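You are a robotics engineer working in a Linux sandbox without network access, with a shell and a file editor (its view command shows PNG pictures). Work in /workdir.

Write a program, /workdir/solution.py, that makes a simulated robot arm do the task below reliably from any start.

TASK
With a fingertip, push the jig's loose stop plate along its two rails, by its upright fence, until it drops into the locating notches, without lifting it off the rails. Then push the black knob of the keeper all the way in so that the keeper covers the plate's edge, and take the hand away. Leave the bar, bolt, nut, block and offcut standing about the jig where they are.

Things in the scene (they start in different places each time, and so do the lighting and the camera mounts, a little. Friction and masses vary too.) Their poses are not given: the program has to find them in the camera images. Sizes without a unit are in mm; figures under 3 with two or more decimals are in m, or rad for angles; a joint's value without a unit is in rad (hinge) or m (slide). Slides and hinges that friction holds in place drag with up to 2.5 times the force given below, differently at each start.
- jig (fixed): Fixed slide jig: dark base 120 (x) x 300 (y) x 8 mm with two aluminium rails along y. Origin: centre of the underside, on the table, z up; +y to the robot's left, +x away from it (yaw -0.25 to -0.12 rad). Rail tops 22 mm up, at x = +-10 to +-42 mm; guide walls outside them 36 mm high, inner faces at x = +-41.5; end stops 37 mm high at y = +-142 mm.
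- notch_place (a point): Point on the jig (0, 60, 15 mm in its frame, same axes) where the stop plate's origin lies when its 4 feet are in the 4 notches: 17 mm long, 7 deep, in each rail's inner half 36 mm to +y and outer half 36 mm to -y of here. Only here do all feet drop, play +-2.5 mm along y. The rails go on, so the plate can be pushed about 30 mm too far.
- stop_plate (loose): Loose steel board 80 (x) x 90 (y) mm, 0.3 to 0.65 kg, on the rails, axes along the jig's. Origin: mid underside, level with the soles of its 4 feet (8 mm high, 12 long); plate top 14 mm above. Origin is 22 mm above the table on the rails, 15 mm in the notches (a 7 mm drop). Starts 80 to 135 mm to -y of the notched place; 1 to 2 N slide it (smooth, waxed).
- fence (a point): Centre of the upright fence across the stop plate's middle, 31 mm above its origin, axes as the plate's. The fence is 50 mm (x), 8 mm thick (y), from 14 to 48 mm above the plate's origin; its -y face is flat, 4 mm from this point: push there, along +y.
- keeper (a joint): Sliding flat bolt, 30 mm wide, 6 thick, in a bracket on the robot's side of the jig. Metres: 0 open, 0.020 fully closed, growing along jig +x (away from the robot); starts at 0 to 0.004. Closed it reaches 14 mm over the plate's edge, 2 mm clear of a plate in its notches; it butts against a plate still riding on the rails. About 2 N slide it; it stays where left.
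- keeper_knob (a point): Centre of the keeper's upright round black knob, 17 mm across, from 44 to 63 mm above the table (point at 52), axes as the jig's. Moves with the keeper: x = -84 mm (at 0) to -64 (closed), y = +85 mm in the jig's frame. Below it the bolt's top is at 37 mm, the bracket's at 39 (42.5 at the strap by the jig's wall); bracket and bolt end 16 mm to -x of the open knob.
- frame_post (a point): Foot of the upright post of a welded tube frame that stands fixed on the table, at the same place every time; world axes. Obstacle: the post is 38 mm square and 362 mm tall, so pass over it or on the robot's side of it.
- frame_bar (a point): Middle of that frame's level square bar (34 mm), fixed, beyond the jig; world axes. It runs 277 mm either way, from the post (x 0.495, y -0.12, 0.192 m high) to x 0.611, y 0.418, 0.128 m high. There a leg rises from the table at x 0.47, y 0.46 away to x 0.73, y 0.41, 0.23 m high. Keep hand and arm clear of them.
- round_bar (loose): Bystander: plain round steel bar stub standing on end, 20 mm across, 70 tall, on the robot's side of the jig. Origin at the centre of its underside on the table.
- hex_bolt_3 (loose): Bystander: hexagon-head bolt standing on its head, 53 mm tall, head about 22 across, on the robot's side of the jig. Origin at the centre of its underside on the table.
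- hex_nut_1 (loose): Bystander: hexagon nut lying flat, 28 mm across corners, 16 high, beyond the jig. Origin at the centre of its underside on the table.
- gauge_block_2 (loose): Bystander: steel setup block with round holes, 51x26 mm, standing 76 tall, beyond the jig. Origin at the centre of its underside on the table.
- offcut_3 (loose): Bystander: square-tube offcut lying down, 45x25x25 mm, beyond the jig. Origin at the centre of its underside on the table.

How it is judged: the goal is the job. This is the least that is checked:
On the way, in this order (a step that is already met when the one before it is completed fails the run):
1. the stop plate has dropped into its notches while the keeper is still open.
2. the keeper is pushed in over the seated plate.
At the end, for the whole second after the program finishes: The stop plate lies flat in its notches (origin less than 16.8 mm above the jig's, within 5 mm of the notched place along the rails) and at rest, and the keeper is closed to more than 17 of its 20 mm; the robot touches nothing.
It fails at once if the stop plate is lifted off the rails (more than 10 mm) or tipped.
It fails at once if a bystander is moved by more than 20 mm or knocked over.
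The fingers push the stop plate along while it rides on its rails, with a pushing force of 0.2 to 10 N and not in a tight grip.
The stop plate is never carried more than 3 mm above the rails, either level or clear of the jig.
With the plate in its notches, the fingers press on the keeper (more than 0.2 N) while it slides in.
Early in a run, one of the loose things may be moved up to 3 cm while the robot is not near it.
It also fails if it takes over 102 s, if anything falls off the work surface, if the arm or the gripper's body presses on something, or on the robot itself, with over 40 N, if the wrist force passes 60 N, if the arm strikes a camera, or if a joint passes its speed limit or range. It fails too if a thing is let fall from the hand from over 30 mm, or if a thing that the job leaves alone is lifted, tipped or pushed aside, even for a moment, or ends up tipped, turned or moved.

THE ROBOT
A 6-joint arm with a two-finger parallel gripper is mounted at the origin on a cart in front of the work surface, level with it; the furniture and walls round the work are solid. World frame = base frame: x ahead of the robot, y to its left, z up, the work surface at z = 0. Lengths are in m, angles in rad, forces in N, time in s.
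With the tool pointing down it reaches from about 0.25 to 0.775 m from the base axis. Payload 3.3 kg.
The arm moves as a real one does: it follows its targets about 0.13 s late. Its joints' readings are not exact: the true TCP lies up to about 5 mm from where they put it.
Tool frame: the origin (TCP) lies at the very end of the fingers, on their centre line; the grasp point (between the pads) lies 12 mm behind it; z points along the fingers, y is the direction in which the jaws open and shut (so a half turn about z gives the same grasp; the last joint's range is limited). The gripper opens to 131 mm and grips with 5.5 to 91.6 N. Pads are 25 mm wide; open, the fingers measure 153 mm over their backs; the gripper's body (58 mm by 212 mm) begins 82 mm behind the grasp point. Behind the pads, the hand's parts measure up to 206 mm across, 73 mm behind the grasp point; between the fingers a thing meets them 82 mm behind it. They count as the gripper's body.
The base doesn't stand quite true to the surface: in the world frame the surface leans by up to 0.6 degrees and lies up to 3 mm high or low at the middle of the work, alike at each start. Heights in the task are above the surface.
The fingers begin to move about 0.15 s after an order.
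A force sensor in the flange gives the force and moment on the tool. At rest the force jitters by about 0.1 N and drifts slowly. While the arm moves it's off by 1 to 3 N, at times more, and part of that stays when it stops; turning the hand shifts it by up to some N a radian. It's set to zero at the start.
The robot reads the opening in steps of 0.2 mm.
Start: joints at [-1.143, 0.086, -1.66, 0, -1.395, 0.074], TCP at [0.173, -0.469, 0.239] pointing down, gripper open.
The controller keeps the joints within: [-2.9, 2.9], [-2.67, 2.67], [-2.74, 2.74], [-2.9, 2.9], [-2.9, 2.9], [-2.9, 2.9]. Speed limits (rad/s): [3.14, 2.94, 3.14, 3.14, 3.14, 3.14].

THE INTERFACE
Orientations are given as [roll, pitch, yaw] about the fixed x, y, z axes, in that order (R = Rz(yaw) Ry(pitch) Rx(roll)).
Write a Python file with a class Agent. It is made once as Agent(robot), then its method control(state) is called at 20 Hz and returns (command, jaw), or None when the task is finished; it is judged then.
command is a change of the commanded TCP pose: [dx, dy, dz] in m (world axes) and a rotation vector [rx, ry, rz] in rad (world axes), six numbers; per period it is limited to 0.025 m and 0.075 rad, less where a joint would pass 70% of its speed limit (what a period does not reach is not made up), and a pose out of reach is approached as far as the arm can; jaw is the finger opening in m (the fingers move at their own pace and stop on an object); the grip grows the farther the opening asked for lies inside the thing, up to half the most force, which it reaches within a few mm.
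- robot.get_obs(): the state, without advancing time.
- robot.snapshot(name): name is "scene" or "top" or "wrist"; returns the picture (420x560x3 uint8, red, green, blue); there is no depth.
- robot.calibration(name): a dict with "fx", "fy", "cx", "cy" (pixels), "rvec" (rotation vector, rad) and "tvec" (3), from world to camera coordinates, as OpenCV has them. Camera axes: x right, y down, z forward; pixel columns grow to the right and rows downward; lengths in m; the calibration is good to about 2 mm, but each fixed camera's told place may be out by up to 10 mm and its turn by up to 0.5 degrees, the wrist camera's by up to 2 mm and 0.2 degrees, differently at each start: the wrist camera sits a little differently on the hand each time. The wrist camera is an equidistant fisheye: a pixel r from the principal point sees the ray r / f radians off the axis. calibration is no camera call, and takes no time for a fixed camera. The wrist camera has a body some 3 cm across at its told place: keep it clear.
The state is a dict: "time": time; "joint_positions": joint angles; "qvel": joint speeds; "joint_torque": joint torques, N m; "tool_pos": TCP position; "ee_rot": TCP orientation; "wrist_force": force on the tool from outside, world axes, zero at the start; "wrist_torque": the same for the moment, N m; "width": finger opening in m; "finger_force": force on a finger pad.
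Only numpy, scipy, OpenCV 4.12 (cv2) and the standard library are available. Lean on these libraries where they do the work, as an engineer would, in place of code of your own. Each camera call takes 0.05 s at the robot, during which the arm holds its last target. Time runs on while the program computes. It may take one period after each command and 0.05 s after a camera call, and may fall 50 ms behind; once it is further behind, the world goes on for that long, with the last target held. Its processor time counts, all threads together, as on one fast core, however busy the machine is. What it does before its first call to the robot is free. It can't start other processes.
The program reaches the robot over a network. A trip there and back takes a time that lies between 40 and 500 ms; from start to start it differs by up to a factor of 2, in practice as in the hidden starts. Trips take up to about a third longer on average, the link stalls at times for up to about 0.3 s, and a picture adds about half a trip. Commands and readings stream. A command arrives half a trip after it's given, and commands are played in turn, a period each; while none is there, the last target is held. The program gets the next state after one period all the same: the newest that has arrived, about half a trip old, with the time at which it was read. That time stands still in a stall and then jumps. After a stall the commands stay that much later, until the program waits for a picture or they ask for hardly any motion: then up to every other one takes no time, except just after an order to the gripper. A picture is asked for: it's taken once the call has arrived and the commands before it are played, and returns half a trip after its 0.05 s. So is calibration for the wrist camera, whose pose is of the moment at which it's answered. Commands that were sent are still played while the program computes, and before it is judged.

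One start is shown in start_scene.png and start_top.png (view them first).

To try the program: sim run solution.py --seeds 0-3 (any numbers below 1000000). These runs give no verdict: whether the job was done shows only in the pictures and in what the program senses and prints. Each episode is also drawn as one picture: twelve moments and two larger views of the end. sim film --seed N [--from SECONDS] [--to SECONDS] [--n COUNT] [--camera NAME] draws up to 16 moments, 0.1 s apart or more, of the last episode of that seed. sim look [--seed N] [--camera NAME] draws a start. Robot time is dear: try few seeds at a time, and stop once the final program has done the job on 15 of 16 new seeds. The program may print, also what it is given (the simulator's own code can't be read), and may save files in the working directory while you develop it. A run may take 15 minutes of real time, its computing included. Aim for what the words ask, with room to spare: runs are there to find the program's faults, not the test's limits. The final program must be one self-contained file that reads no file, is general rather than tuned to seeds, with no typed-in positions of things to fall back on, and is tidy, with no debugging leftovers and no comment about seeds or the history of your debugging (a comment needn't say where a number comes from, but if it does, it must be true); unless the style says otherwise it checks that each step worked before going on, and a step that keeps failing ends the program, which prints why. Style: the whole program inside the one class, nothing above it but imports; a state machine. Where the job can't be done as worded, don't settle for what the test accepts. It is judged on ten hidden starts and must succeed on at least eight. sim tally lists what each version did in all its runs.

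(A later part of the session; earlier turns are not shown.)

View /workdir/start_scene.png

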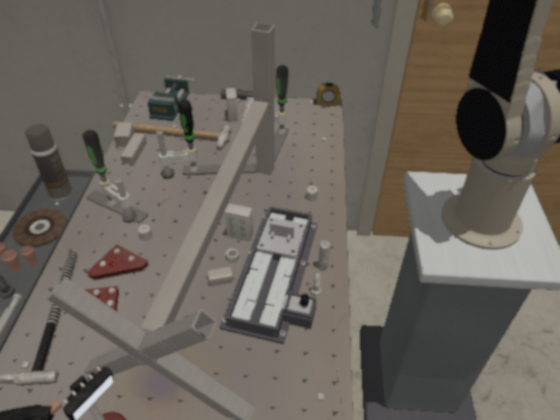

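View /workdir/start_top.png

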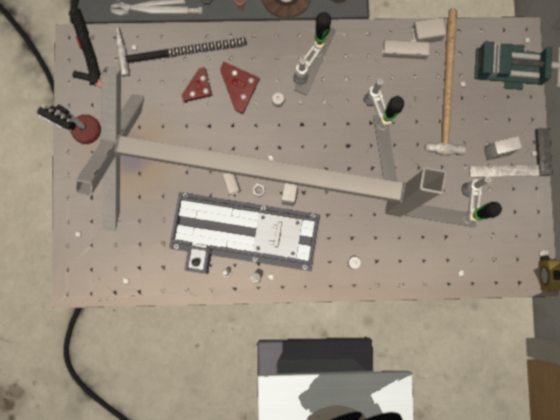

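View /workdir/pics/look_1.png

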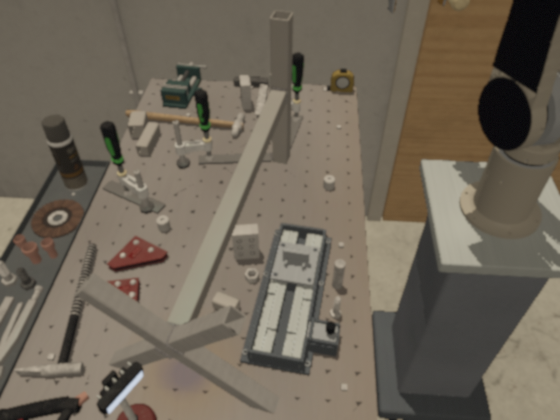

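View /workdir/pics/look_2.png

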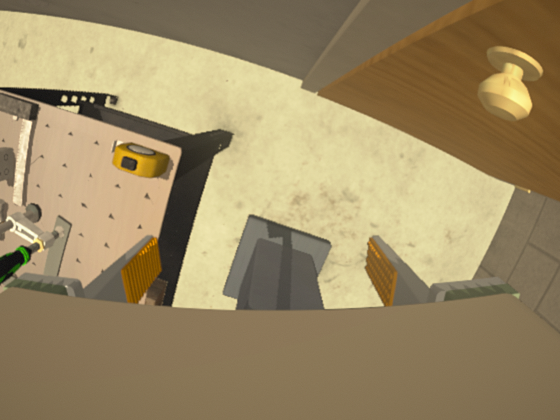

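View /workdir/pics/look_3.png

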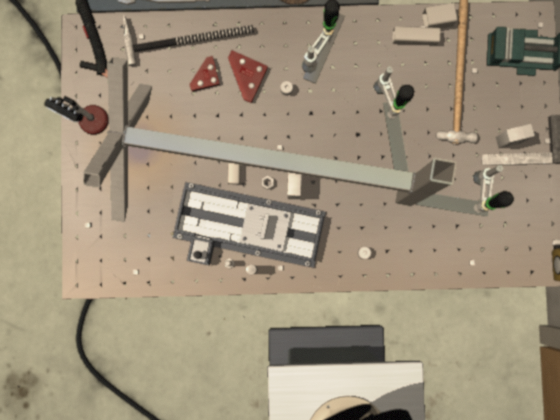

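```bash
cd /workdir; mkdir -p dev; cat > dev/p0.py <<'E'
import numpy as np, cv2, pickle, time, os
class Agent:
    def __init__(s, robot):
        s.r=robot
    def control(s, st):
        d={'st':st}
        for n in ['top','scene','wrist']:
            d[n]=(s.r.snapshot(n), s.r.calibration(n))
            print(n,d[n][1], s.r.get_obs()['time'])
        print(st)
        k=0
        while os.path.exists(f'/workdir/dev/s{k}.pkl'): k+=1
        pickle.dump(d,open(f'/workdir/dev/s{k}.pkl','wb'))
        return None
E
sim run dev/p0.py --seeds 0-3; ls dev
```

```text
seed 0: ran (3.84 s)
  peaks (forces smoothed over 0.04 s; joint_speed as a share of its limit): {'wrist_N': 0.03, 'joint_speed': 0.0}
  printed:
    top {'fx': 695.4465109182133, 'fy': 695.4465109182133, 'cx': 285.8154593338926, 'cy': 215.94123236582925, 'rvec': array([ 2.17772441, -2.17773882,  0.10114815]), 'tvec': array([0.12656555, 0.47844915, 1.39292581])} 0.4917
    scene {'fx': 488.17529826182465, 'fy': 488.17529826182465, 'cx': 278.91831863860654, 'cy': 203.89451555299215, 'rvec': array([ 0.00683983, -2.88943606,  1.18003406]), 'tvec': array([0.43596794, 0.01112538, 1.07614792])} 1.225
    wrist {'fx': 325.19226210127806, 'fy': 325.19226210127806, 'cx': 279.02317891655883, 'cy': 205.8297143777581, 'rvec': array([-0.54036729,  3.01801539,  0.41261396]), 'tvec': array([-0.011313  ,  0.44809163,  0.56263218])} 2.3333
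    {'time': 0.0, 'joint_positions': array([-1.14300102e+00,  8.64947308e-02, -1.66078587e+00,  1.14184056e-04,
           -1.39519966e+00,  7.39949566e-02]), 'qvel': array([ 3.71795656e-04, -2.13682085e-04, -8.04057286e-04, -3.65033162e-04,
           -3.05675965e-04, -2.12485904e-05]), 'joint_torque': array([-3.47463856e-02, -2.85239545e+01,  2.30287901e+01, -9.82872448e-01,
           -6.27611119e-03,  2.79215030e-03]), 'tool_pos': array([ 0.1731747 , -0.46880097,  0.238076  ]), 'ee_rot': array([-3.14154617e+00,  8.93489120e-04, -1.21701596e+00]), 'wrist_force': array([0., 0., 0.]), 'wrist_torque': array([-9.08785017e-05, -1.27868955e-03,  7.73492608e-04]), 'finger_force': 0.0, 'width': 0.13120199999999999}
seed 1: ran (3.14 s)
  peaks (forces smoothed over 0.04 s; joint_speed as a share of its limit): {'wrist_N': 0.03, 'joint_speed': 0.0}
  printed:
    top {'fx': 695.4465109182133, 'fy': 695.4465109182133, 'cx': 285.8154593338926, 'cy': 215.94123236582925, 'rvec': array([ 2.17038525, -2.21199403,  0.07734871]), 'tvec': array([0.12208344, 0.43667298, 1.39707217])} 0.35
    scene {'fx': 488.17529826182465, 'fy': 488.17529826182465, 'cx': 278.91831863860654, 'cy': 203.89451555299215, 'rvec': array([ 0.10122857, -2.88340115,  1.15501751]), 'tvec': array([0.49219244, 0.00530898, 1.07194887])} 0.8417
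    wrist {'fx': 325.19226210127806, 'fy': 325.19226210127806, 'cx': 279.02317891655883, 'cy': 205.8297143777581, 'rvec': array([-0.54036743,  3.01801549,  0.41261384]), 'tvec': array([-0.01131309,  0.44809199,  0.56263085])} 1.6833
    {'time': 0.0, 'joint_positions': array([-1.14299867e+00,  8.64968900e-02, -1.66078915e+00,  1.11838961e-04,
           -1.39519899e+00,  7.40011883e-02]), 'qvel': array([-2.57676158e-04,  2.30051644e-04, -6.69801799e-04, -2.40722961e-05,
            1.44594761e-03,  7.73000283e-04]), 'joint_torque': array([-3.32279107e-02, -2.85331367e+01,  2.30322558e+01, -9.81832552e-01,
            1.46169891e-03,  6.51199849e-03]), 'tool_pos': array([ 0.17317455, -0.46879975,  0.23807351]), 'ee_rot': array([-3.14154883e+00,  8.98084764e-04, -1.21701942e+00]), 'wrist_force': array([0., 0., 0.]), 'wrist_torque': array([0.01482074, 0.00987992, 0.00558462]), 'finger_force': 0.0, 'width': 0.13120199999999999}
seed 2: ran (3.55 s)
  peaks (forces smoothed over 0.04 s; joint_speed as a share of its limit): {'wrist_N': 0.03, 'joint_speed': 0.0}
  printed:
    top {'fx': 695.4465109182133, 'fy': 695.4465109182133, 'cx': 285.8154593338926, 'cy': 215.94123236582925, 'rvec': array([ 2.14205476, -2.20764866,  0.09290644]), 'tvec': array([0.12934933, 0.46032292, 1.41962379])} 0.4
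    scene {'fx': 488.17529826182465, 'fy': 488.17529826182465, 'cx': 278.91831863860654, 'cy': 203.89451555299215, 'rvec': array([ 0.08824314, -2.89271358,  1.16015104]), 'tvec': array([0.45380368, 0.01891047, 1.07178767])} 0.9917
    wrist {'fx': 325.19226210127806, 'fy': 325.19226210127806, 'cx': 279.02317891655883, 'cy': 205.8297143777581, 'rvec': array([-0.54036715,  3.01801566,  0.41261395]), 'tvec': array([-0.01130878,  0.44809498,  0.56262783])} 1.9833
    {'time': 0.0, 'joint_positions': array([-1.14299550e+00,  8.64969706e-02, -1.66078764e+00,  1.13964357e-04,
           -1.39520156e+00,  7.40030784e-02]), 'qvel': array([-0.00037119, -0.00033827,  0.00068636,  0.00034224,  0.00100488,
           -0.00069057]), 'joint_torque': array([-3.47212304e-02, -2.85393091e+01,  2.30285164e+01, -9.83012041e-01,
           -5.64073318e-03, -5.05277297e-03]), 'tool_pos': array([ 0.17317659, -0.46879866,  0.23807407]), 'ee_rot': array([-3.14154683e+00,  8.99365110e-04, -1.21701851e+00]), 'wrist_force': array([0., 0., 0.]), 'wrist_torque': array([-0.00022752,  0.00215313,  0.00162366]), 'finger_force': 0.0, 'width': 0.13120199999999999}
seed 3: ran (3.05 s)
  peaks (forces smoothed over 0.04 s; joint_speed as a share of its limit): {'wrist_N': 0.03, 'joint_speed': 0.0}
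  printed:
    top {'fx': 695.4465109182133, 'fy': 695.4465109182133, 'cx': 285.8154593338926, 'cy': 215.94123236582925, 'rvec': array([ 2.17192265, -2.19879581,  0.08096397]), 'tvec': array([0.11575353, 0.45455422, 1.4202329 ])} 0.35
    scene {'fx': 488.17529826182465, 'fy': 488.17529826182465, 'cx': 278.91831863860654, 'cy': 203.89451555299215, 'rvec': array([ 0.10029373, -2.89698366,  1.17033571]), 'tvec': array([0.4599734 , 0.0232564 , 1.08545192])} 0.8083
    wrist {'fx': 325.19226210127806, 'fy': 325.19226210127806, 'cx': 279.02317891655883, 'cy': 205.8297143777581, 'rvec': array([-0.5403673 ,  3.01801538,  0.41261422]), 'tvec': array([-0.01131154,  0.44809235,  0.5626318 ])} 1.6167
    {'time': 0.0, 'joint_positions': array([-1.14299778e+00,  8.64965467e-02, -1.66078999e+00,  1.13696619e-04,
           -1.39519582e+00,  7.39999469e-02]), 'qvel': array([-0.0005211 ,  0.0005244 ,  0.00020713,  0.00052344,  0.0002735 ,
           -0.00047681]), 'joint_torque': array([-4.05819256e-02, -2.85496793e+01,  2.30269389e+01, -9.75156145e-01,
           -2.33642109e-03, -1.01294673e-03]), 'tool_pos': array([ 0.17317585, -0.46880001,  0.2380732 ]), 'ee_rot': array([-3.14154681e+00,  8.95551002e-04, -1.21701762e+00]), 'wrist_force': array([0., 0., 0.]), 'wrist_torque': array([-0.01166755,  0.00182746,  0.00889446]), 'finger_force': 0.0, 'width': 0.13120199999999999}
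4 run
p0.py
s0.pkl
s1.pkl
s2.pkl
s3.pkl
```

```bash
cd /workdir; cat > dev/a.py <<'E'
import pickle,numpy as np,cv2
from scipy.spatial.transform import Rotation as R
np.set_printoptions(precision=4,suppress=True)
rows=[]
for k in range(4):
    d=pickle.load(open(f'dev/s{k}.pkl','rb'))
    for n in ['top','scene','wrist']:
        c=d[n][1]; Rc=R.from_rotvec(c['rvec']).as_matrix(); C=-Rc.T@c['tvec']; print(n,C)
    Rt=R.from_euler('xyz',d['st']['ee_rot']).as_matrix()
    print(Rt.T@(C-d['st']['tool_pos']), Rt.T@Rc.T)
    im,c=d['top']
    xs=np.arange(0.65,0.2,-0.001); ys=np.arange(0.5,-0.2,-0.001)
    P=np.stack([*np.meshgrid(xs,ys,indexing='ij'),np.full((len(xs),len(ys)),0.022)],-1)
    q=P@R.from_rotvec(c['rvec']).as_matrix().T+c['tvec']
    o=cv2.remap(im,(q[...,0]/q[...,2]*c['fx']+c['cx']).astype('f4'),(q[...,1]/q[...,2]*c['fy']+c['cy']).astype('f4'),cv2.INTER_CUBIC)
    rows.append(o)
cv2.imwrite('dev/o.png',np.vstack([np.hstack(rows[:2]),np.hstack(rows[2:])])[...,::-1])
E
python3 dev/a.py
```

View /workdir/dev/o.png

```text
top [0.3477 0.1228 1.4218]
scene [0.4316 0.77   0.7825]
wrist [ 0.1917 -0.5504  0.4217]
[ 0.0828  0.0109 -0.1837] [[ 0.0006 -0.9635 -0.2676]
 [ 1.      0.0005  0.0004]
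 [-0.0002 -0.2676  0.9635]]
top [0.3373 0.1135 1.4551]
scene [0.4077 0.7533 0.7882]
wrist [ 0.1917 -0.5504  0.4217]
[ 0.0828  0.0109 -0.1837] [[ 0.0006 -0.9635 -0.2676]
 [ 1.      0.0005  0.0004]
 [-0.0002 -0.2676  0.9635]]
top [0.3521 0.1133 1.4492]
scene [0.4185 0.7659 0.7928]
wrist [ 0.1917 -0.5504  0.4217]
[ 0.0828  0.0109 -0.1837] [[ 0.0006 -0.9635 -0.2676]
 [ 1.      0.0005  0.0004]
 [-0.0002 -0.2676  0.9635]]
top [0.3528 0.132  1.4294]
scene [0.4136 0.7504 0.7836]
wrist [ 0.1917 -0.5504  0.4217]
[ 0.0828  0.0109 -0.1837] [[ 0.0006 -0.9635 -0.2676]
 [ 1.      0.0005  0.0004]
 [-0.0002 -0.2676  0.9635]]
```

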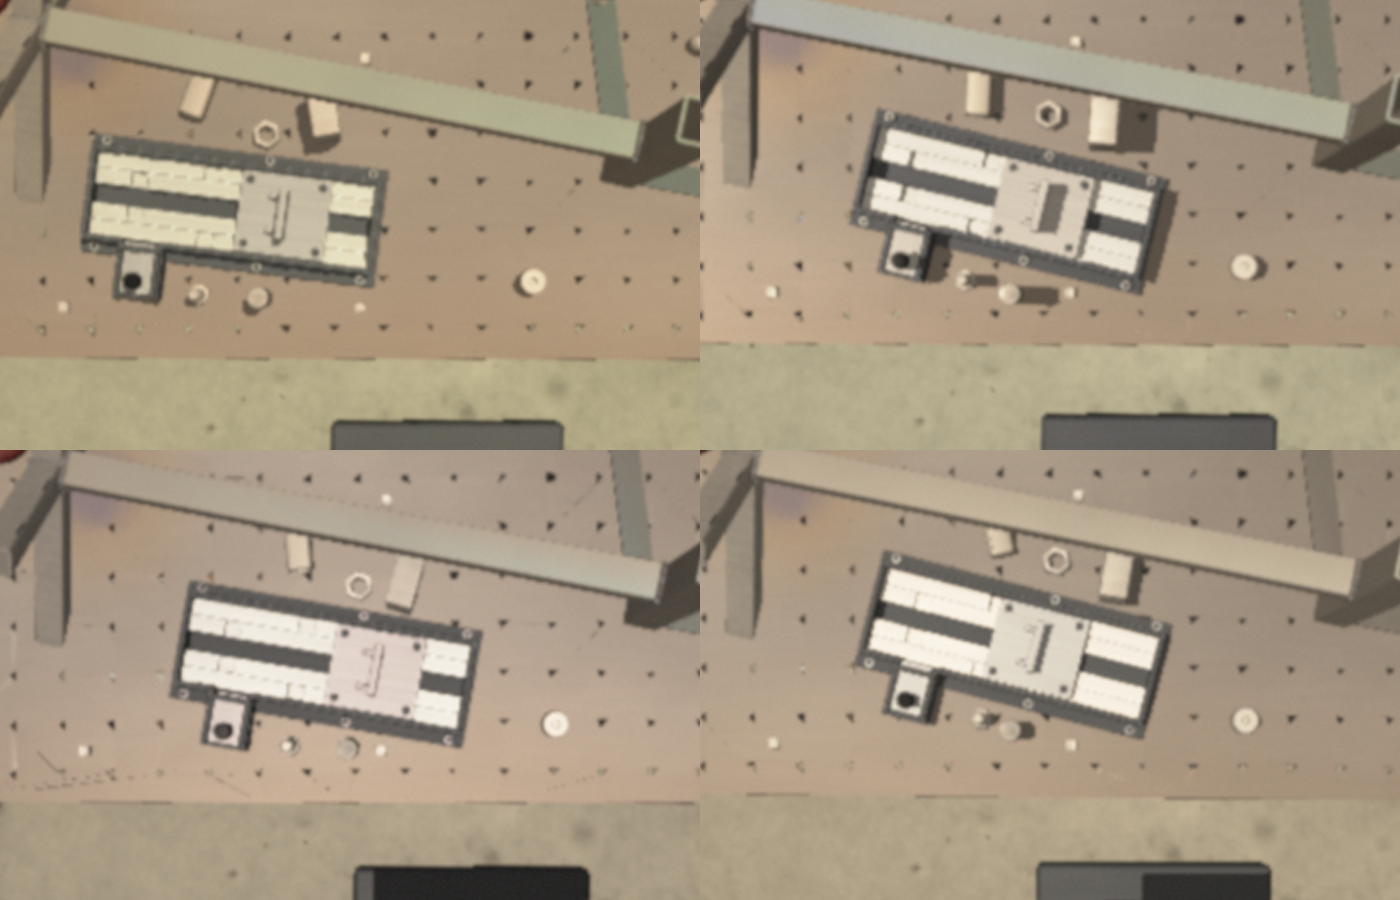

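```bash
cd /workdir; cat > dev/p1.py <<'E'
import numpy as np, cv2, pickle, time, os
from scipy.spatial.transform import Rotation as R
class Agent:
    def __init__(s, robot):
        s.r=robot; s.g=s.run(); s.log=[]; s.shots=[]
    def control(s, st):
        s.st=st; s.log.append((st,getattr(s,'p',None)))
        return next(s.g,None)
    def move(s,p,rot,v=0.25):
        p=np.array(p); d=p-s.p; w=(rot*s.R.inv()).as_rotvec()
        n=int(max(np.linalg.norm(d)/v,np.linalg.norm(w)/0.9,0.3)*1.5/0.05)+1
        u=np.linspace(0,1,n+1); u=u*u*(3-2*u)
        for du in np.diff(u):
            s.p=s.p+d*du
            yield np.r_[d*du,w*du],0.0
        s.R=rot
    def wait(s,n):
        for i in range(n): yield np.zeros(6),0.0
    def shot(s,names):
        yield from s.wait(14)
        d={}
        for n in names: d[n]=(s.r.snapshot(n), s.r.calibration(n))
        d['st']=s.r.get_obs(); s.shots.append(d); print(d['st']['time'],d['st']['tool_pos']-s.p,d['st']['wrist_force'],d['st']['width'],d['st']['joint_positions'])
    def run(s):
        s.p=s.st['tool_pos'].copy(); s.R=R.from_euler('xyz',s.st['ee_rot'])
        D=lambda y,t=0:R.from_euler('xyz',[np.pi+t,0,y])
        yield from s.move([0.27,-0.17,0.26],D(-0.6))
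        yield from s.move([0.31,0.1,0.25],D(-0.18))
        yield from s.move([0.36,0.24,0.2],D(-0.18))
        yield from s.shot(['wrist','scene','top'])
        yield from s.move([0.38,0.24,0.11],D(-0.18))
        yield from s.shot(['wrist','scene'])
        yield from s.move([0.435,0.2,0.11],D(-0.18))
        yield from s.shot(['wrist','scene'])
        yield from s.move([0.36,0.3,0.3],D(-0.18))
        yield from s.move([0.38,0.42,0.42],D(1.3))
        yield from s.shot(['wrist','scene'])
        yield from s.move([0.38,0.45,0.5],R.from_rotvec([0.7,0,0])*D(1.57))
        yield from s.shot(['scene'])
        pickle.dump((s.shots,s.log),open('/workdir/dev/p1.pkl','wb'))
E
sim run dev/p1.py --seeds 0
cat > dev/b.py <<'E'
import pickle,numpy as np,cv2
sh,log=pickle.load(open('dev/p1.pkl','rb'))
ims=[d['wrist'][0] for d in sh[:3]]+[d['scene'][0] for d in sh[2:]]
cv2.imwrite('dev/o.png',np.vstack([np.hstack(ims[:3]),np.hstack(ims[3:])])[...,::-1])
E
python3 dev/b.py
```

View /workdir/dev/o.png

```text
seed 0: ran (24.43 s)
  peaks (forces smoothed over 0.04 s; joint_speed as a share of its limit): {'wrist_N': 1.95, 'joint_speed': 0.27}
  printed:
    7.7417 [ 0.00022984 -0.00022103  0.00041536] [-11.25006734  -3.28445951  -0.60018732] 0.000394 [ 6.73436407e-01 -6.53518334e-02 -1.89580872e+00 -8.18644804e-04
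     -1.31018032e+00  8.53825222e-01]
    10.9167 [ 7.96080817e-05 -2.40141506e-04  4.36700558e-04] [-10.71750806  -3.90725085   0.54395532] 0.000394 [ 6.45685409e-01  6.46248670e-02 -1.96995833e+00 -8.29110718e-04
     -1.10643039e+00  8.26028903e-01]
    13.9 [ 0.0001395  -0.00037324  0.00043952] [-11.60395707  -3.25760763  -0.2622555 ] 0.000394 [ 5.07939516e-01  1.36527045e-01 -1.89136524e+00 -8.27929722e-04
     -1.11302491e+00  6.88432807e-01]
    20.3167 [-8.77542730e-05 -7.95458078e-05  4.45308314e-04] [-10.23118956 -19.08771787   0.27076234] 0.000394 [ 9.00511427e-01  2.74545634e-01 -1.05529390e+00  3.02249054e-04
     -1.81088683e+00 -3.99804145e-01]
    22.9417 [ 4.78828392e-05 -2.19461981e-04  4.41667860e-04] [ -7.8834326  -17.12953883  -6.48573988] 0.000394 [ 0.6006442  -0.05681819 -1.36464945  0.56847414 -1.41689567 -0.9368948 ]
seed 0 drawn, picture: /workdir/pics/film_5_0.png
1 run
```

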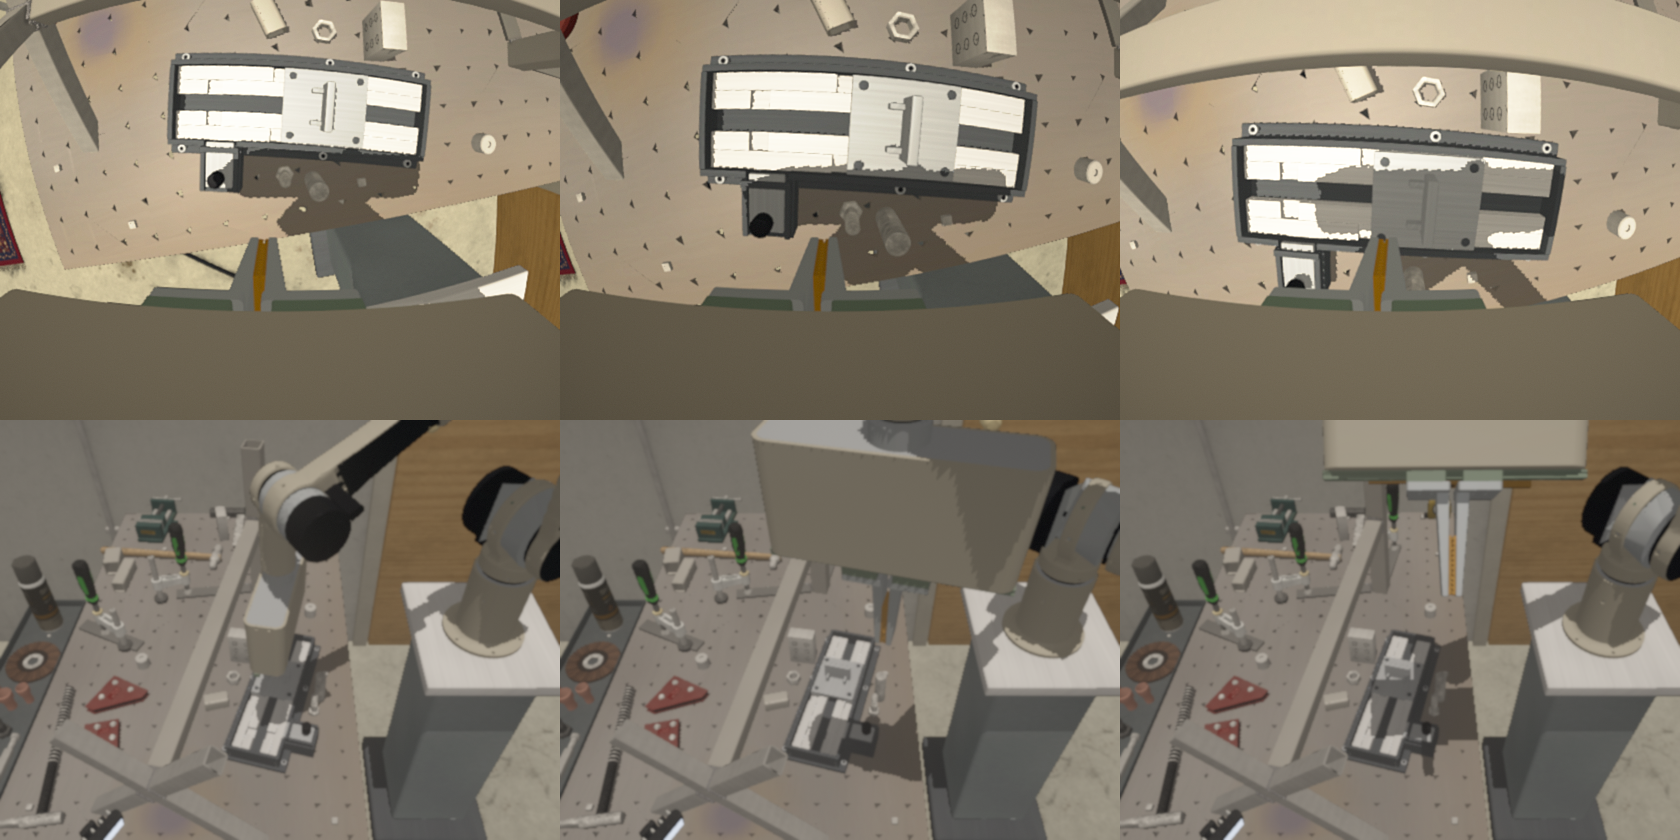

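```bash
cd /workdir; cat > dev/b.py <<'E'
import pickle,numpy as np,cv2
from scipy.spatial.transform import Rotation as R
sh,log=pickle.load(open('dev/p1.pkl','rb'))
a=cv2.resize(sh[4]['scene'][0][30:200,270:400],None,fx=5,fy=5,interpolation=cv2.INTER_CUBIC)
b=cv2.resize(sh[3]['wrist'][0][190:360,195:325],None,fx=5,fy=5,interpolation=cv2.INTER_CUBIC)
cv2.imwrite('dev/o.png',np.hstack([a,b])[...,::-1])
def proj(c,P,fish=True):
    q=P@R.from_rotvec(c['rvec']).as_matrix().T+c['tvec']
    r=np.hypot(q[...,0],q[...,1]); k=np.arctan2(r,q[...,2])/r if fish else 1/q[...,2]
    return (q[...,0]*k*c['fx']+c['cx']).astype('f4'),(q[...,1]*k*c['fy']+c['cy']).astype('f4')
d=sh[4]; Rt=R.from_euler('xyz',d['st']['ee_rot'])
for z in (0,-.012,-.04,-.08):
  print(z,[proj(d['scene'][1],d['st']['tool_pos']+Rt.apply([0,y,z]),False) for y in (-.01,.01)])
cv2.imwrite('dev/o2.png',np.vstack([cv2.resize(sh[1]['wrist'][0][20:270,110:510],None,fx=3.5,fy=3.5,interpolation=cv2.INTER_CUBIC)])[...,::-1])
for st,p in log[::6]: print(round(st['time'],2),st['wrist_force'].round(2),st['tool_pos'].round(4),None if p is None else p.round(4))
E
python3 dev/b.py
```

View /workdir/dev/o.png

View /workdir/dev/o2.png

```text
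0 [(np.float32(340.62527), np.float32(184.18726)), (np.float32(316.8753), np.float32(184.2925))]
-0.012 [(np.float32(340.71576), np.float32(169.92778)), (np.float32(316.90033), np.float32(170.04811))]
-0.04 [(np.float32(340.9289), np.float32(136.34805)), (np.float32(316.95923), np.float32(136.50418))]
-0.08 [(np.float32(341.23816), np.float32(87.61591)), (np.float32(317.04474), np.float32(87.824814))]
0.0 [0. 0. 0.] [ 0.1732 -0.4688  0.2381] None
0.05 [-0.06 -0.03 -0.01] [ 0.1732 -0.4688  0.2381] [ 0.1797 -0.4488  0.2395]
0.39 [-0.73 -0.29 -0.2 ] [ 0.1732 -0.4688  0.2384] [ 0.196  -0.3982  0.2433]
0.65 [-1.2   0.58  0.19] [ 0.1794 -0.4509  0.2404] [ 0.2178 -0.3312  0.2482]
0.94 [-2.46 -1.74 -0.87] [ 0.1957 -0.4028  0.244 ] [ 0.2403 -0.2618  0.2533]
1.29 [-5.03 -0.97 -0.31] [ 0.221  -0.3248  0.2498] [ 0.2589 -0.2042  0.2575]
1.61 [-5.05  1.05  0.18] [ 0.2444 -0.2526  0.2552] [ 0.2692 -0.1724  0.2598]
1.84 [-6.38 -0.23 -0.64] [ 0.2587 -0.2083  0.2584] [ 0.2716 -0.1591  0.2596]
2.12 [-7.49 -0.37  0.01] [ 0.269  -0.1759  0.2607] [ 0.2788 -0.1106  0.2578]
2.51 [-8.17 -2.59 -0.88] [ 0.2726 -0.1533  0.2595] [ 0.2891 -0.0411  0.2552]
2.77 [-7.05 -0.02 -1.54] [ 0.2793 -0.1096  0.2581] [0.2996 0.03   0.2526]
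3.08 [-8.23 -0.82  0.05] [ 0.2897 -0.0363  0.2556] [0.3075 0.0833 0.2506]
3.41 [-11.3   -3.1   -0.13] [0.2967 0.0381 0.2516] [0.3104 0.1011 0.2496]
3.63 [-11.03  -3.35  -1.76] [0.3026 0.0771 0.2502] [0.3254 0.143  0.2346]
4.01 [-10.91  -3.16  -0.13] [0.31   0.1025 0.2491] [0.3482 0.2069 0.2118]
4.26 [-10.34  -5.54   0.48] [0.3209 0.1296 0.2402] [0.36 0.24 0.2 ]
4.58 [-10.76  -3.07  -1.11] [0.3441 0.1955 0.2159] [0.36 0.24 0.2 ]
4.88 [-10.66  -3.13  -0.95] [0.3586 0.2372 0.2001] [0.36 0.24 0.2 ]
7.96 [-11.29  -3.36  -0.63] [0.3602 0.2398 0.2004] [0.3652 0.24   0.1767]
8.3 [-11.2   -3.79  -0.44] [0.3606 0.2401 0.2004] [0.3785 0.24   0.1167]
8.57 [-10.95  -4.08  -0.6 ] [0.3677 0.2437 0.1777] [0.38 0.24 0.11]
8.88 [-10.9   -3.33  -2.67] [0.3784 0.2423 0.1188] [0.38 0.24 0.11]
11.0 [-10.5   -3.83   0.25] [0.3801 0.2398 0.1104] [0.3869 0.235  0.11  ]
11.31 [-10.93  -3.86   0.26] [0.3801 0.2398 0.1104] [0.4331 0.2014 0.11  ]
11.62 [-12.29  -3.64  -0.02] [0.3982 0.2241 0.1086] [0.435 0.2   0.11 ]
11.89 [-9.04 -4.65 -0.75] [0.4339 0.2001 0.1084] [0.435 0.2   0.11 ]
14.06 [-11.59  -3.14  -0.33] [0.4351 0.1996 0.1104] [0.4326 0.2032 0.1161]
14.37 [-11.8   -3.1   -0.24] [0.4351 0.1996 0.1104] [0.4167 0.2244 0.1563]
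14.63 [-10.53  -4.05  -0.87] [0.432  0.2036 0.1193] [0.3935 0.2553 0.2152]
14.97 [-12.1   -3.05   1.6 ] [0.4165 0.2252 0.1591] [0.3717 0.2844 0.2703]
15.24 [-9.82 -2.8  -1.43] [0.3983 0.2484 0.2031] [0.3603 0.2996 0.2993]
15.56 [-10.36  -4.71   0.05] [0.3749 0.2805 0.264 ] [0.3606 0.3034 0.3034]
15.83 [-11.12  -3.12   0.49] [0.3621 0.2977 0.2963] [0.3625 0.3149 0.3149]
16.15 [-10.71  -4.22  -1.38] [0.3602 0.3015 0.3042] [0.3654 0.3322 0.3322]
16.4 [-12.76  -5.75  -0.64] [0.3617 0.3097 0.3121] [0.3688 0.3528 0.3528]
16.75 [-13.34  -6.91  -0.53] [0.3649 0.3282 0.3308] [0.3724 0.3743 0.3743]
17.07 [-13.54 -11.11  -0.36] [0.3685 0.3495 0.3522] [0.3757 0.3941 0.3941]
17.36 [-14.2  -13.49  -1.05] [0.372  0.3703 0.3731] [0.3783 0.4097 0.4097]
17.65 [-12.61 -14.89  -1.37] [0.3753 0.3899 0.3928] [0.3798 0.4188 0.4188]
17.96 [-12.25 -16.46   0.61] [0.3782 0.4068 0.4097] [0.38 0.42 0.42]
18.25 [-11.59 -19.1   -0.71] [0.3799 0.4169 0.4196] [0.38 0.42 0.42]
20.37 [-10.36 -19.08   0.26] [0.3799 0.4199 0.4204] [0.38   0.4201 0.4204]
20.65 [-10.21 -18.83   0.11] [0.3799 0.4199 0.4204] [0.38   0.4257 0.4353]
20.96 [-9.770e+00 -1.854e+01  1.000e-02] [0.3785 0.4225 0.4211] [0.38   0.4359 0.4624]
21.18 [-10.15 -18.84  -1.18] [0.3788 0.4261 0.4309] [0.38   0.4456 0.4884]
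21.55 [-10.28 -17.8   -3.57] [0.3782 0.4372 0.4644] [0.38 0.45 0.5 ]
21.79 [ -8.59 -17.25  -4.63] [0.3783 0.4437 0.4843] [0.38 0.45 0.5 ]
22.15 [ -8.21 -17.56  -6.89] [0.3788 0.4497 0.5006] [0.38 0.45 0.5 ]
```

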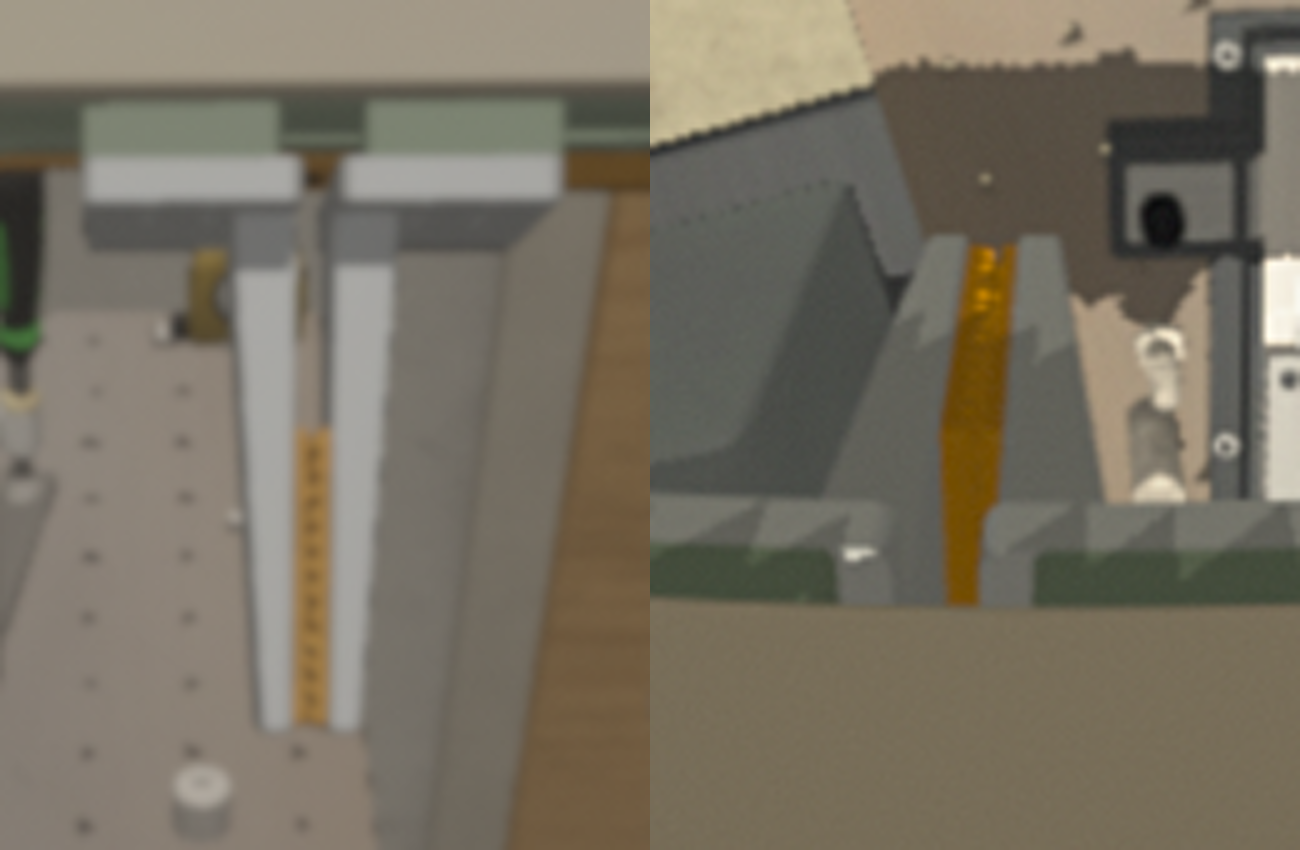

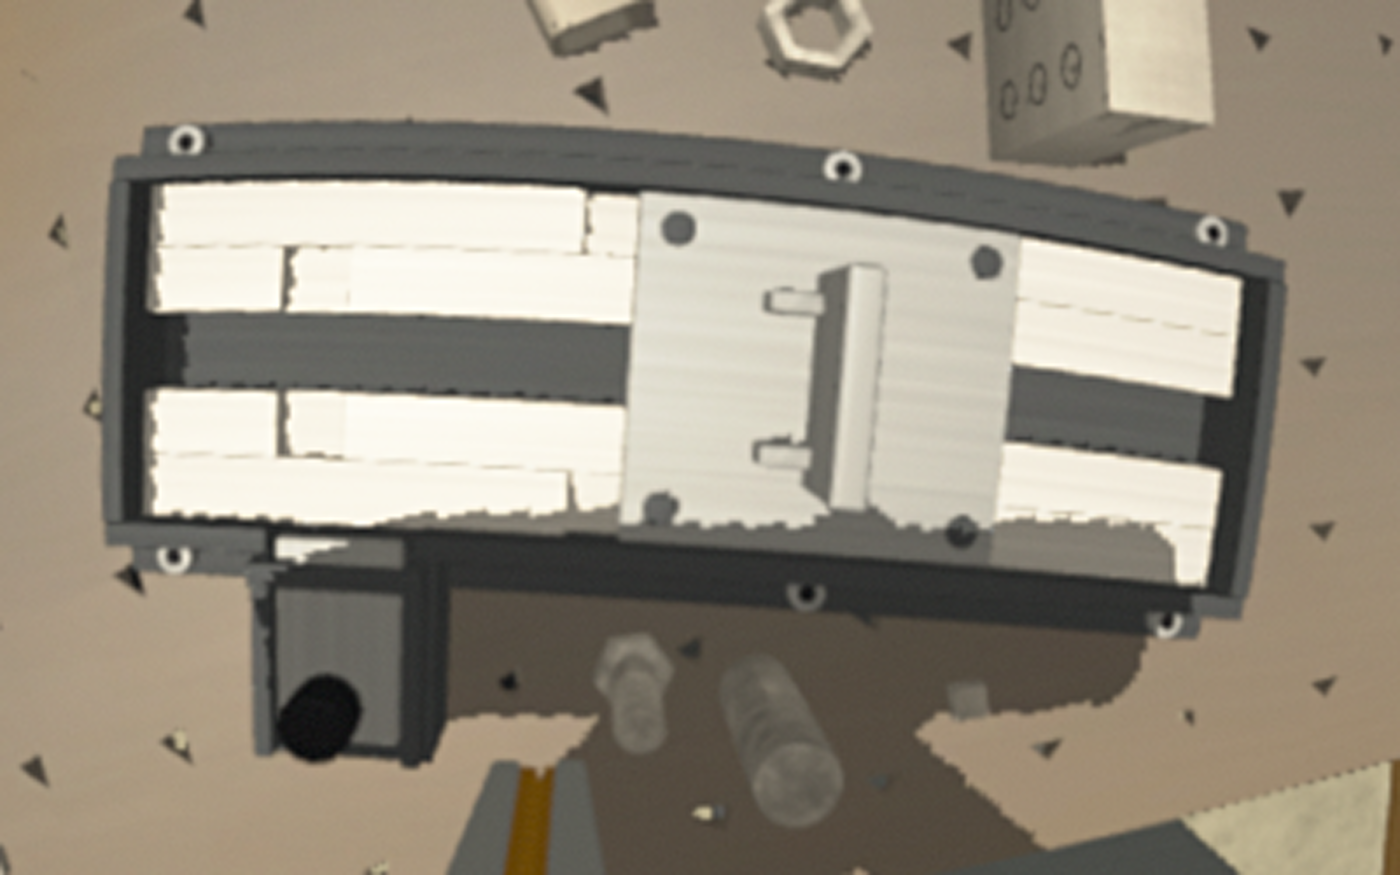

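```bash
cd /workdir; cat > dev/c.py <<'E'
import pickle,numpy as np,cv2
from scipy.spatial.transform import Rotation as R
from scipy.optimize import least_squares
np.set_printoptions(precision=1,suppress=True)
sh,log=pickle.load(open('dev/p1.pkl','rb'))
def proj(c,P,fish=True):
    q=P@R.from_rotvec(c['rvec']).as_matrix().T+c['tvec']
    r=np.hypot(q[...,0],q[...,1]); k=np.arctan2(r,q[...,2])/r if fish else 1/q[...,2]
    return np.stack([q[...,0]*k*c['fx']+c['cx'],q[...,1]*k*c['fy']+c['cy']],-1)
def ref(im,p,r):
    g=np.log(cv2.cvtColor(im,cv2.COLOR_RGB2GRAY).astype('f4')+5)
    g=cv2.resize(g,None,fx=8,fy=8,interpolation=cv2.INTER_CUBIC)
    f=cv2.GaussianBlur(g,(0,0),r*8*.6)-cv2.GaussianBlur(g,(0,0),r*8*1.0)
    x,y=(np.array(p)*8+4).astype(int); w=f[y-20:y+21,x-20:x+21]; j,i=np.unravel_index(w.argmin(),w.shape)
    return (np.array([x-20+i,y-20+j])+.5)/8-.5
F={'s0':[(185,57),(163,60),(133,129)],'s1':[(330,62),(351,68),(315,136)],'s2':[(416,74),(456,86),(427,148)],
's3':[(181,149),(159,179),None],'s4':[(323,156),(340,189),None],'s5':[(407,163),(443,197),None],
'd0':[(293,76),(304,85),(264,161)],'d1':[(360,82),(391,95),(354,167)],'d2':[(290,134),(298,165),None],'d3':[(356,139),(384,172),(345,242)]}
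X={}
for k,v in F.items():
    ob=[(sh[i]['wrist'][1],ref(sh[i]['wrist'][0],p,2 if k[0]=='s' else 4)) for i,p in enumerate(v) if p]
    s=least_squares(lambda P:np.concatenate([proj(c,P)-u for c,u in ob]),[.44,.25,.02]); X[k]=s.x; print(k,s.x*1e3,s.fun)
o=(X['s0']+X['s2']+X['s3']+X['s5'])/4; y=X['s0']+X['s3']-X['s2']-X['s5']; y/=np.linalg.norm(y); x=X['s0']+X['s2']-X['s3']-X['s5']; x-=y*(x@y); x/=np.linalg.norm(x); Rj=np.c_[x,y,np.cross(x,y)]
print(o*1e3,R.from_matrix(Rj).as_euler('xyz',degrees=True))
for k in X: print(k,(X[k]-o)@Rj*1e3)
ims=[]
for z in (0,.012,.026):
  xs=np.arange(.07,-.11,-.00025); ys=np.arange(.16,-.16,-.00025)
  P=np.stack([*np.meshgrid(xs,ys,indexing='ij'),np.full((len(xs),len(ys)),z)],-1)@Rj.T+o
  u=proj(sh[1]['wrist'][1],P).astype('f4'); ims.append(cv2.remap(sh[1]['wrist'][0],u[...,0],u[...,1],cv2.INTER_CUBIC))
cv2.imwrite('dev/o.png',np.vstack(ims[:2])[...,::-1])
d=pickle.load(open('dev/s0.pkl','rb'))
cv2.imwrite('dev/o2.png',np.hstack([d['top'][0],d['scene'][0]])[...,::-1])
E
python3 dev/c.py
```

View /workdir/dev/o.png

View /workdir/dev/o2.png

```text
s0 [533.3 306.5  13.2] [ 0.3 -0.2 -0.9 -0.   0.6  0.1]
s1 [493.5 145.9  13.5] [ 0.4 -0.1 -0.4 -0.   0.1  0.1]
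s2 [468.2  43.9  13.8] [ 0.3 -0.1 -0.3 -0.1  0.   0.1]
s3 [427.7 334.5   7.2] [ 0.3  0.3 -0.3 -0.2]
s4 [389.2 172.3  17. ] [ 0.3 -0.2 -0.3  0.1]
s5 [364.1  71.2  16.5] [ 0.1 -0.1 -0.1  0.1]
d0 [482.1 191.1  35.8] [ 0.5 -0.1 -0.8 -0.2  0.4  0.2]
d1 [464.8 120.9  36.2] [ 0.4 -0.1 -0.6 -0.2  0.3  0.3]
d2 [420.2 205.5  33.3] [ 0.7 -0.2 -0.5  0.1]
d3 [402.8 136.4  37.2] [ 0.   0.5 -0.  -0.6  0.   0.2]
[448.3 189.   12.7] [ -1.   -0.9 -13.7]
s0 [ 54.7 134.2   2.2]
s1 [ 54.1 -31.2  -0.6]
s2 [  53.8 -136.2   -2.2]
s3 [-54.7 136.5  -2.2]
s4 [-53.4 -30.3   4.6]
s5 [ -53.8 -134.5    2.2]
d0 [32.7  9.6 22.8]
d1 [ 32.5 -62.7  21.8]
d2 [-30.9   9.   21.3]
d3 [-31.4 -62.4  23.9]
```

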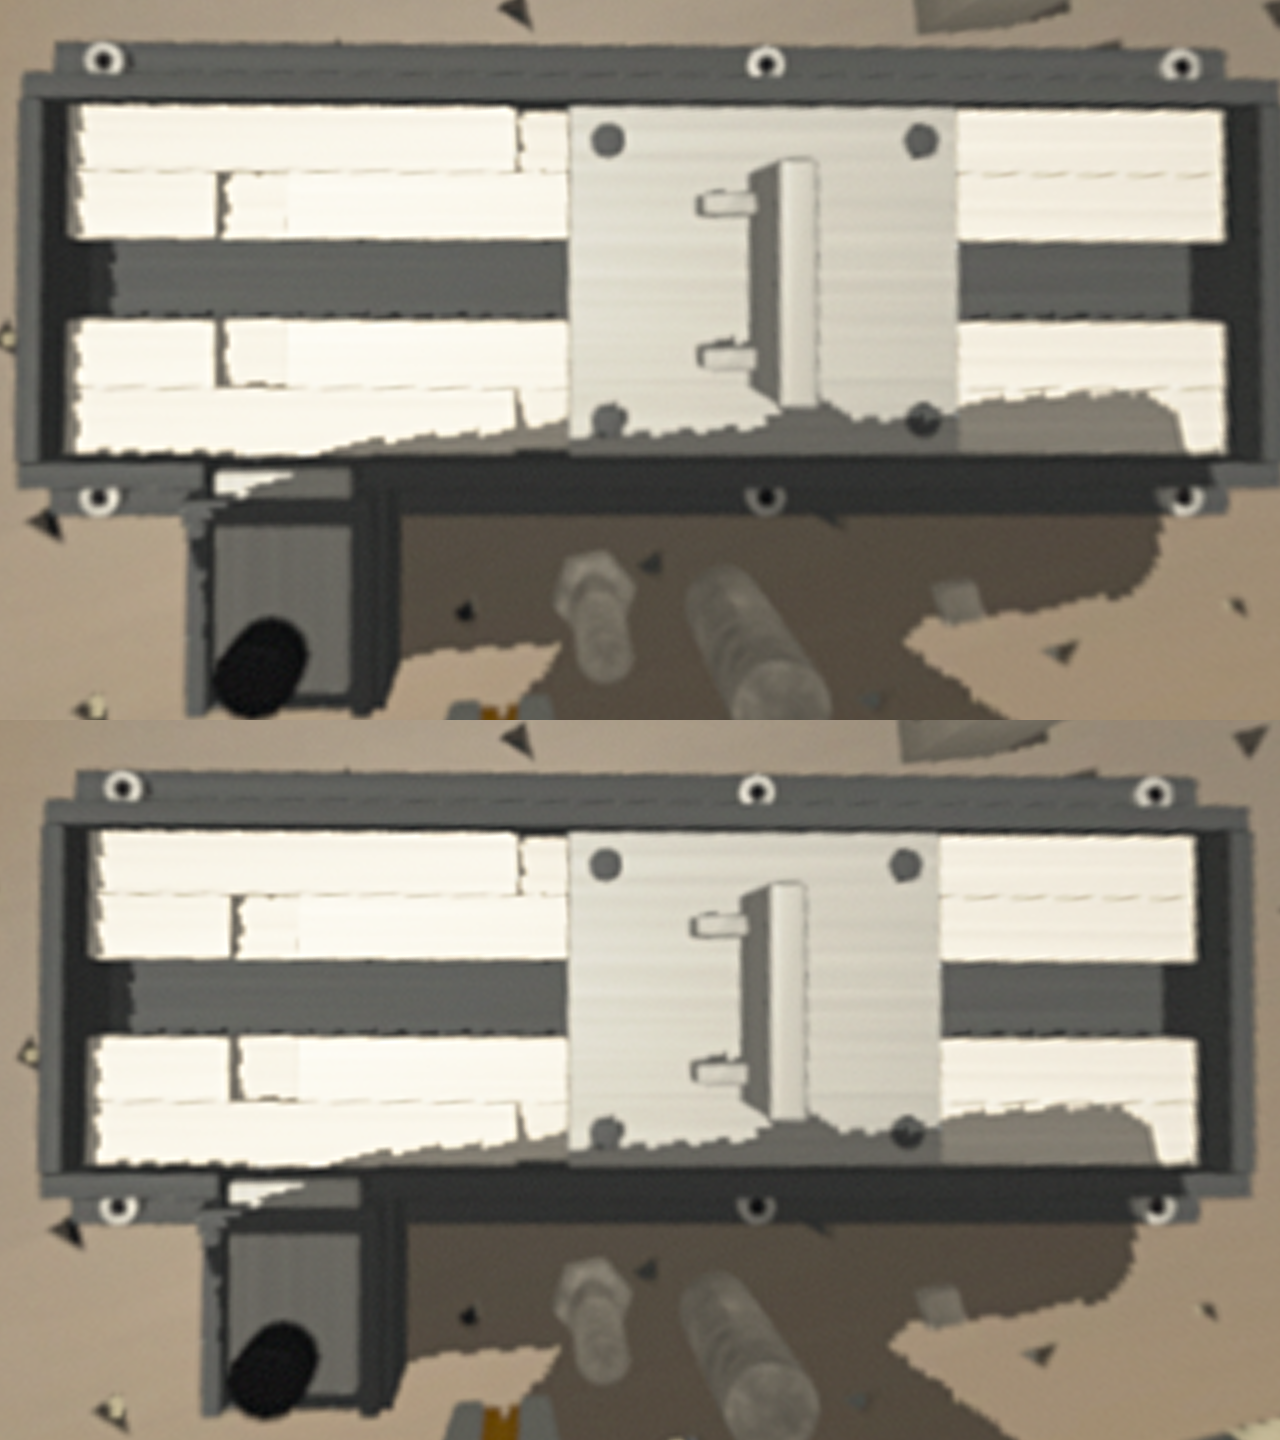

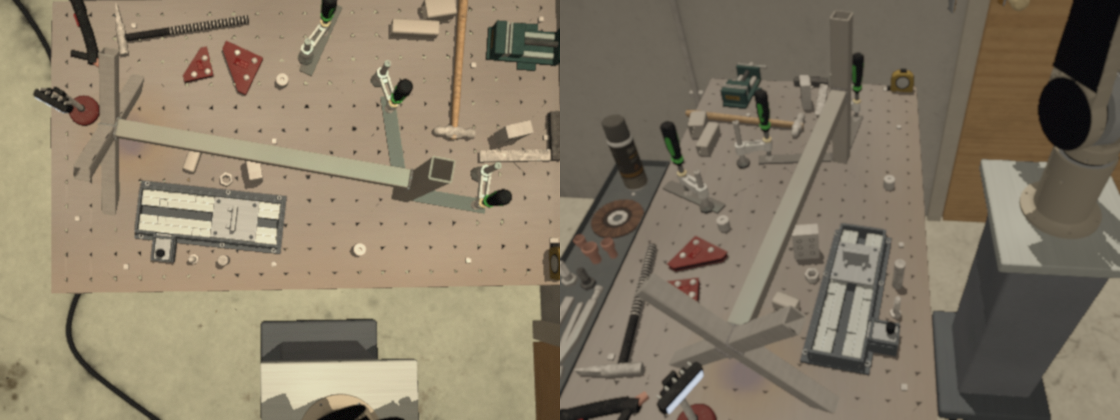

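```bash
cd /workdir; cat >> dev/c.py <<'E'
s=least_squares(lambda P:np.r_[proj(d['top'][1],P,False)-(82,173),proj(d['scene'][1],P,False)-(235,313)],[.5,.45,.2]); print('tube end',s.x*1e3,s.fun)
s=least_squares(lambda P:np.r_[proj(d['top'][1],P,False)-(109,210),proj(d['scene'][1],P,False)-(272,403)],[.5,.45,.2]); print('leg foot',s.x*1e3,s.fun)
S=np.array([[54,135,12],[54,-31,12],[54,-135,12],[-54,135,12],[-54,-31,12],[-54,-135,12]])*1e-3
ims=[]
for i in (0,1):
  im,c=sh[i]['wrist']; U=np.array([ref(im,F[f's{k}'][i],2) for k in range(6)])
  s=least_squares(lambda p:np.r_[(proj(c,R.from_rotvec(p[3:]).apply(S)+p[:3])-U).ravel(),p[3:5]/.01*.2],[.45,.19,0,0,0,-.2]); p=s.x; print(p*1e3,s.fun)
  xs=np.arange(.07,-.07,-.00025); ys=np.arange(.16,-.16,-.00025)
  P=np.stack([*np.meshgrid(xs,ys,indexing='ij'),np.full((len(xs),len(ys)),.022)],-1)@R.from_rotvec(p[3:]).as_matrix().T+p[:3]
  u=proj(c,P).astype('f4'); o=cv2.remap(im,u[...,0],u[...,1],cv2.INTER_CUBIC)
  for y in (104.5,87.5,32.5,142,-142): cv2.line(o,(int((160-y)*4),160),(int((160-y)*4),200),(255,0,0))
  for x in (-42,-26,-10,10,26,42): cv2.line(o,(350,int((70-x)*4)),(400,int((70-x)*4)),(255,0,0));cv2.line(o,(1050,int((70-x)*4)),(1100,int((70-x)*4)),(255,0,0))
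  ims.append(o)
cv2.imwrite('dev/o.png',np.vstack(ims)[...,::-1])
E
python3 dev/c.py | tail -5
```

View /workdir/dev/o.png

```text
d3 [-31.4 -62.4  23.9]
tube end [508.9 457.5 255.4] [-0.1 -3.9  2.8  0.4]
leg foot [465.2 470.8  16.8] [ 0.2 -3.8  2.9  0.4]
[ 448.3  189.1    1.7  -12.     0.7 -243.1] [-0.1  0.2  0.3 -0.1 -0.2 -0.3 -0.  -0.2  0.2  0.1 -0.2  0.2 -0.2  0. ]
[ 448.3  188.3    1.2  -11.4    1.  -242.8] [-0.2  0.3  0.2  0.1 -0.2 -0.2 -0.1 -0.4  0.3 -0.1 -0.1  0.2 -0.2  0. ]
```

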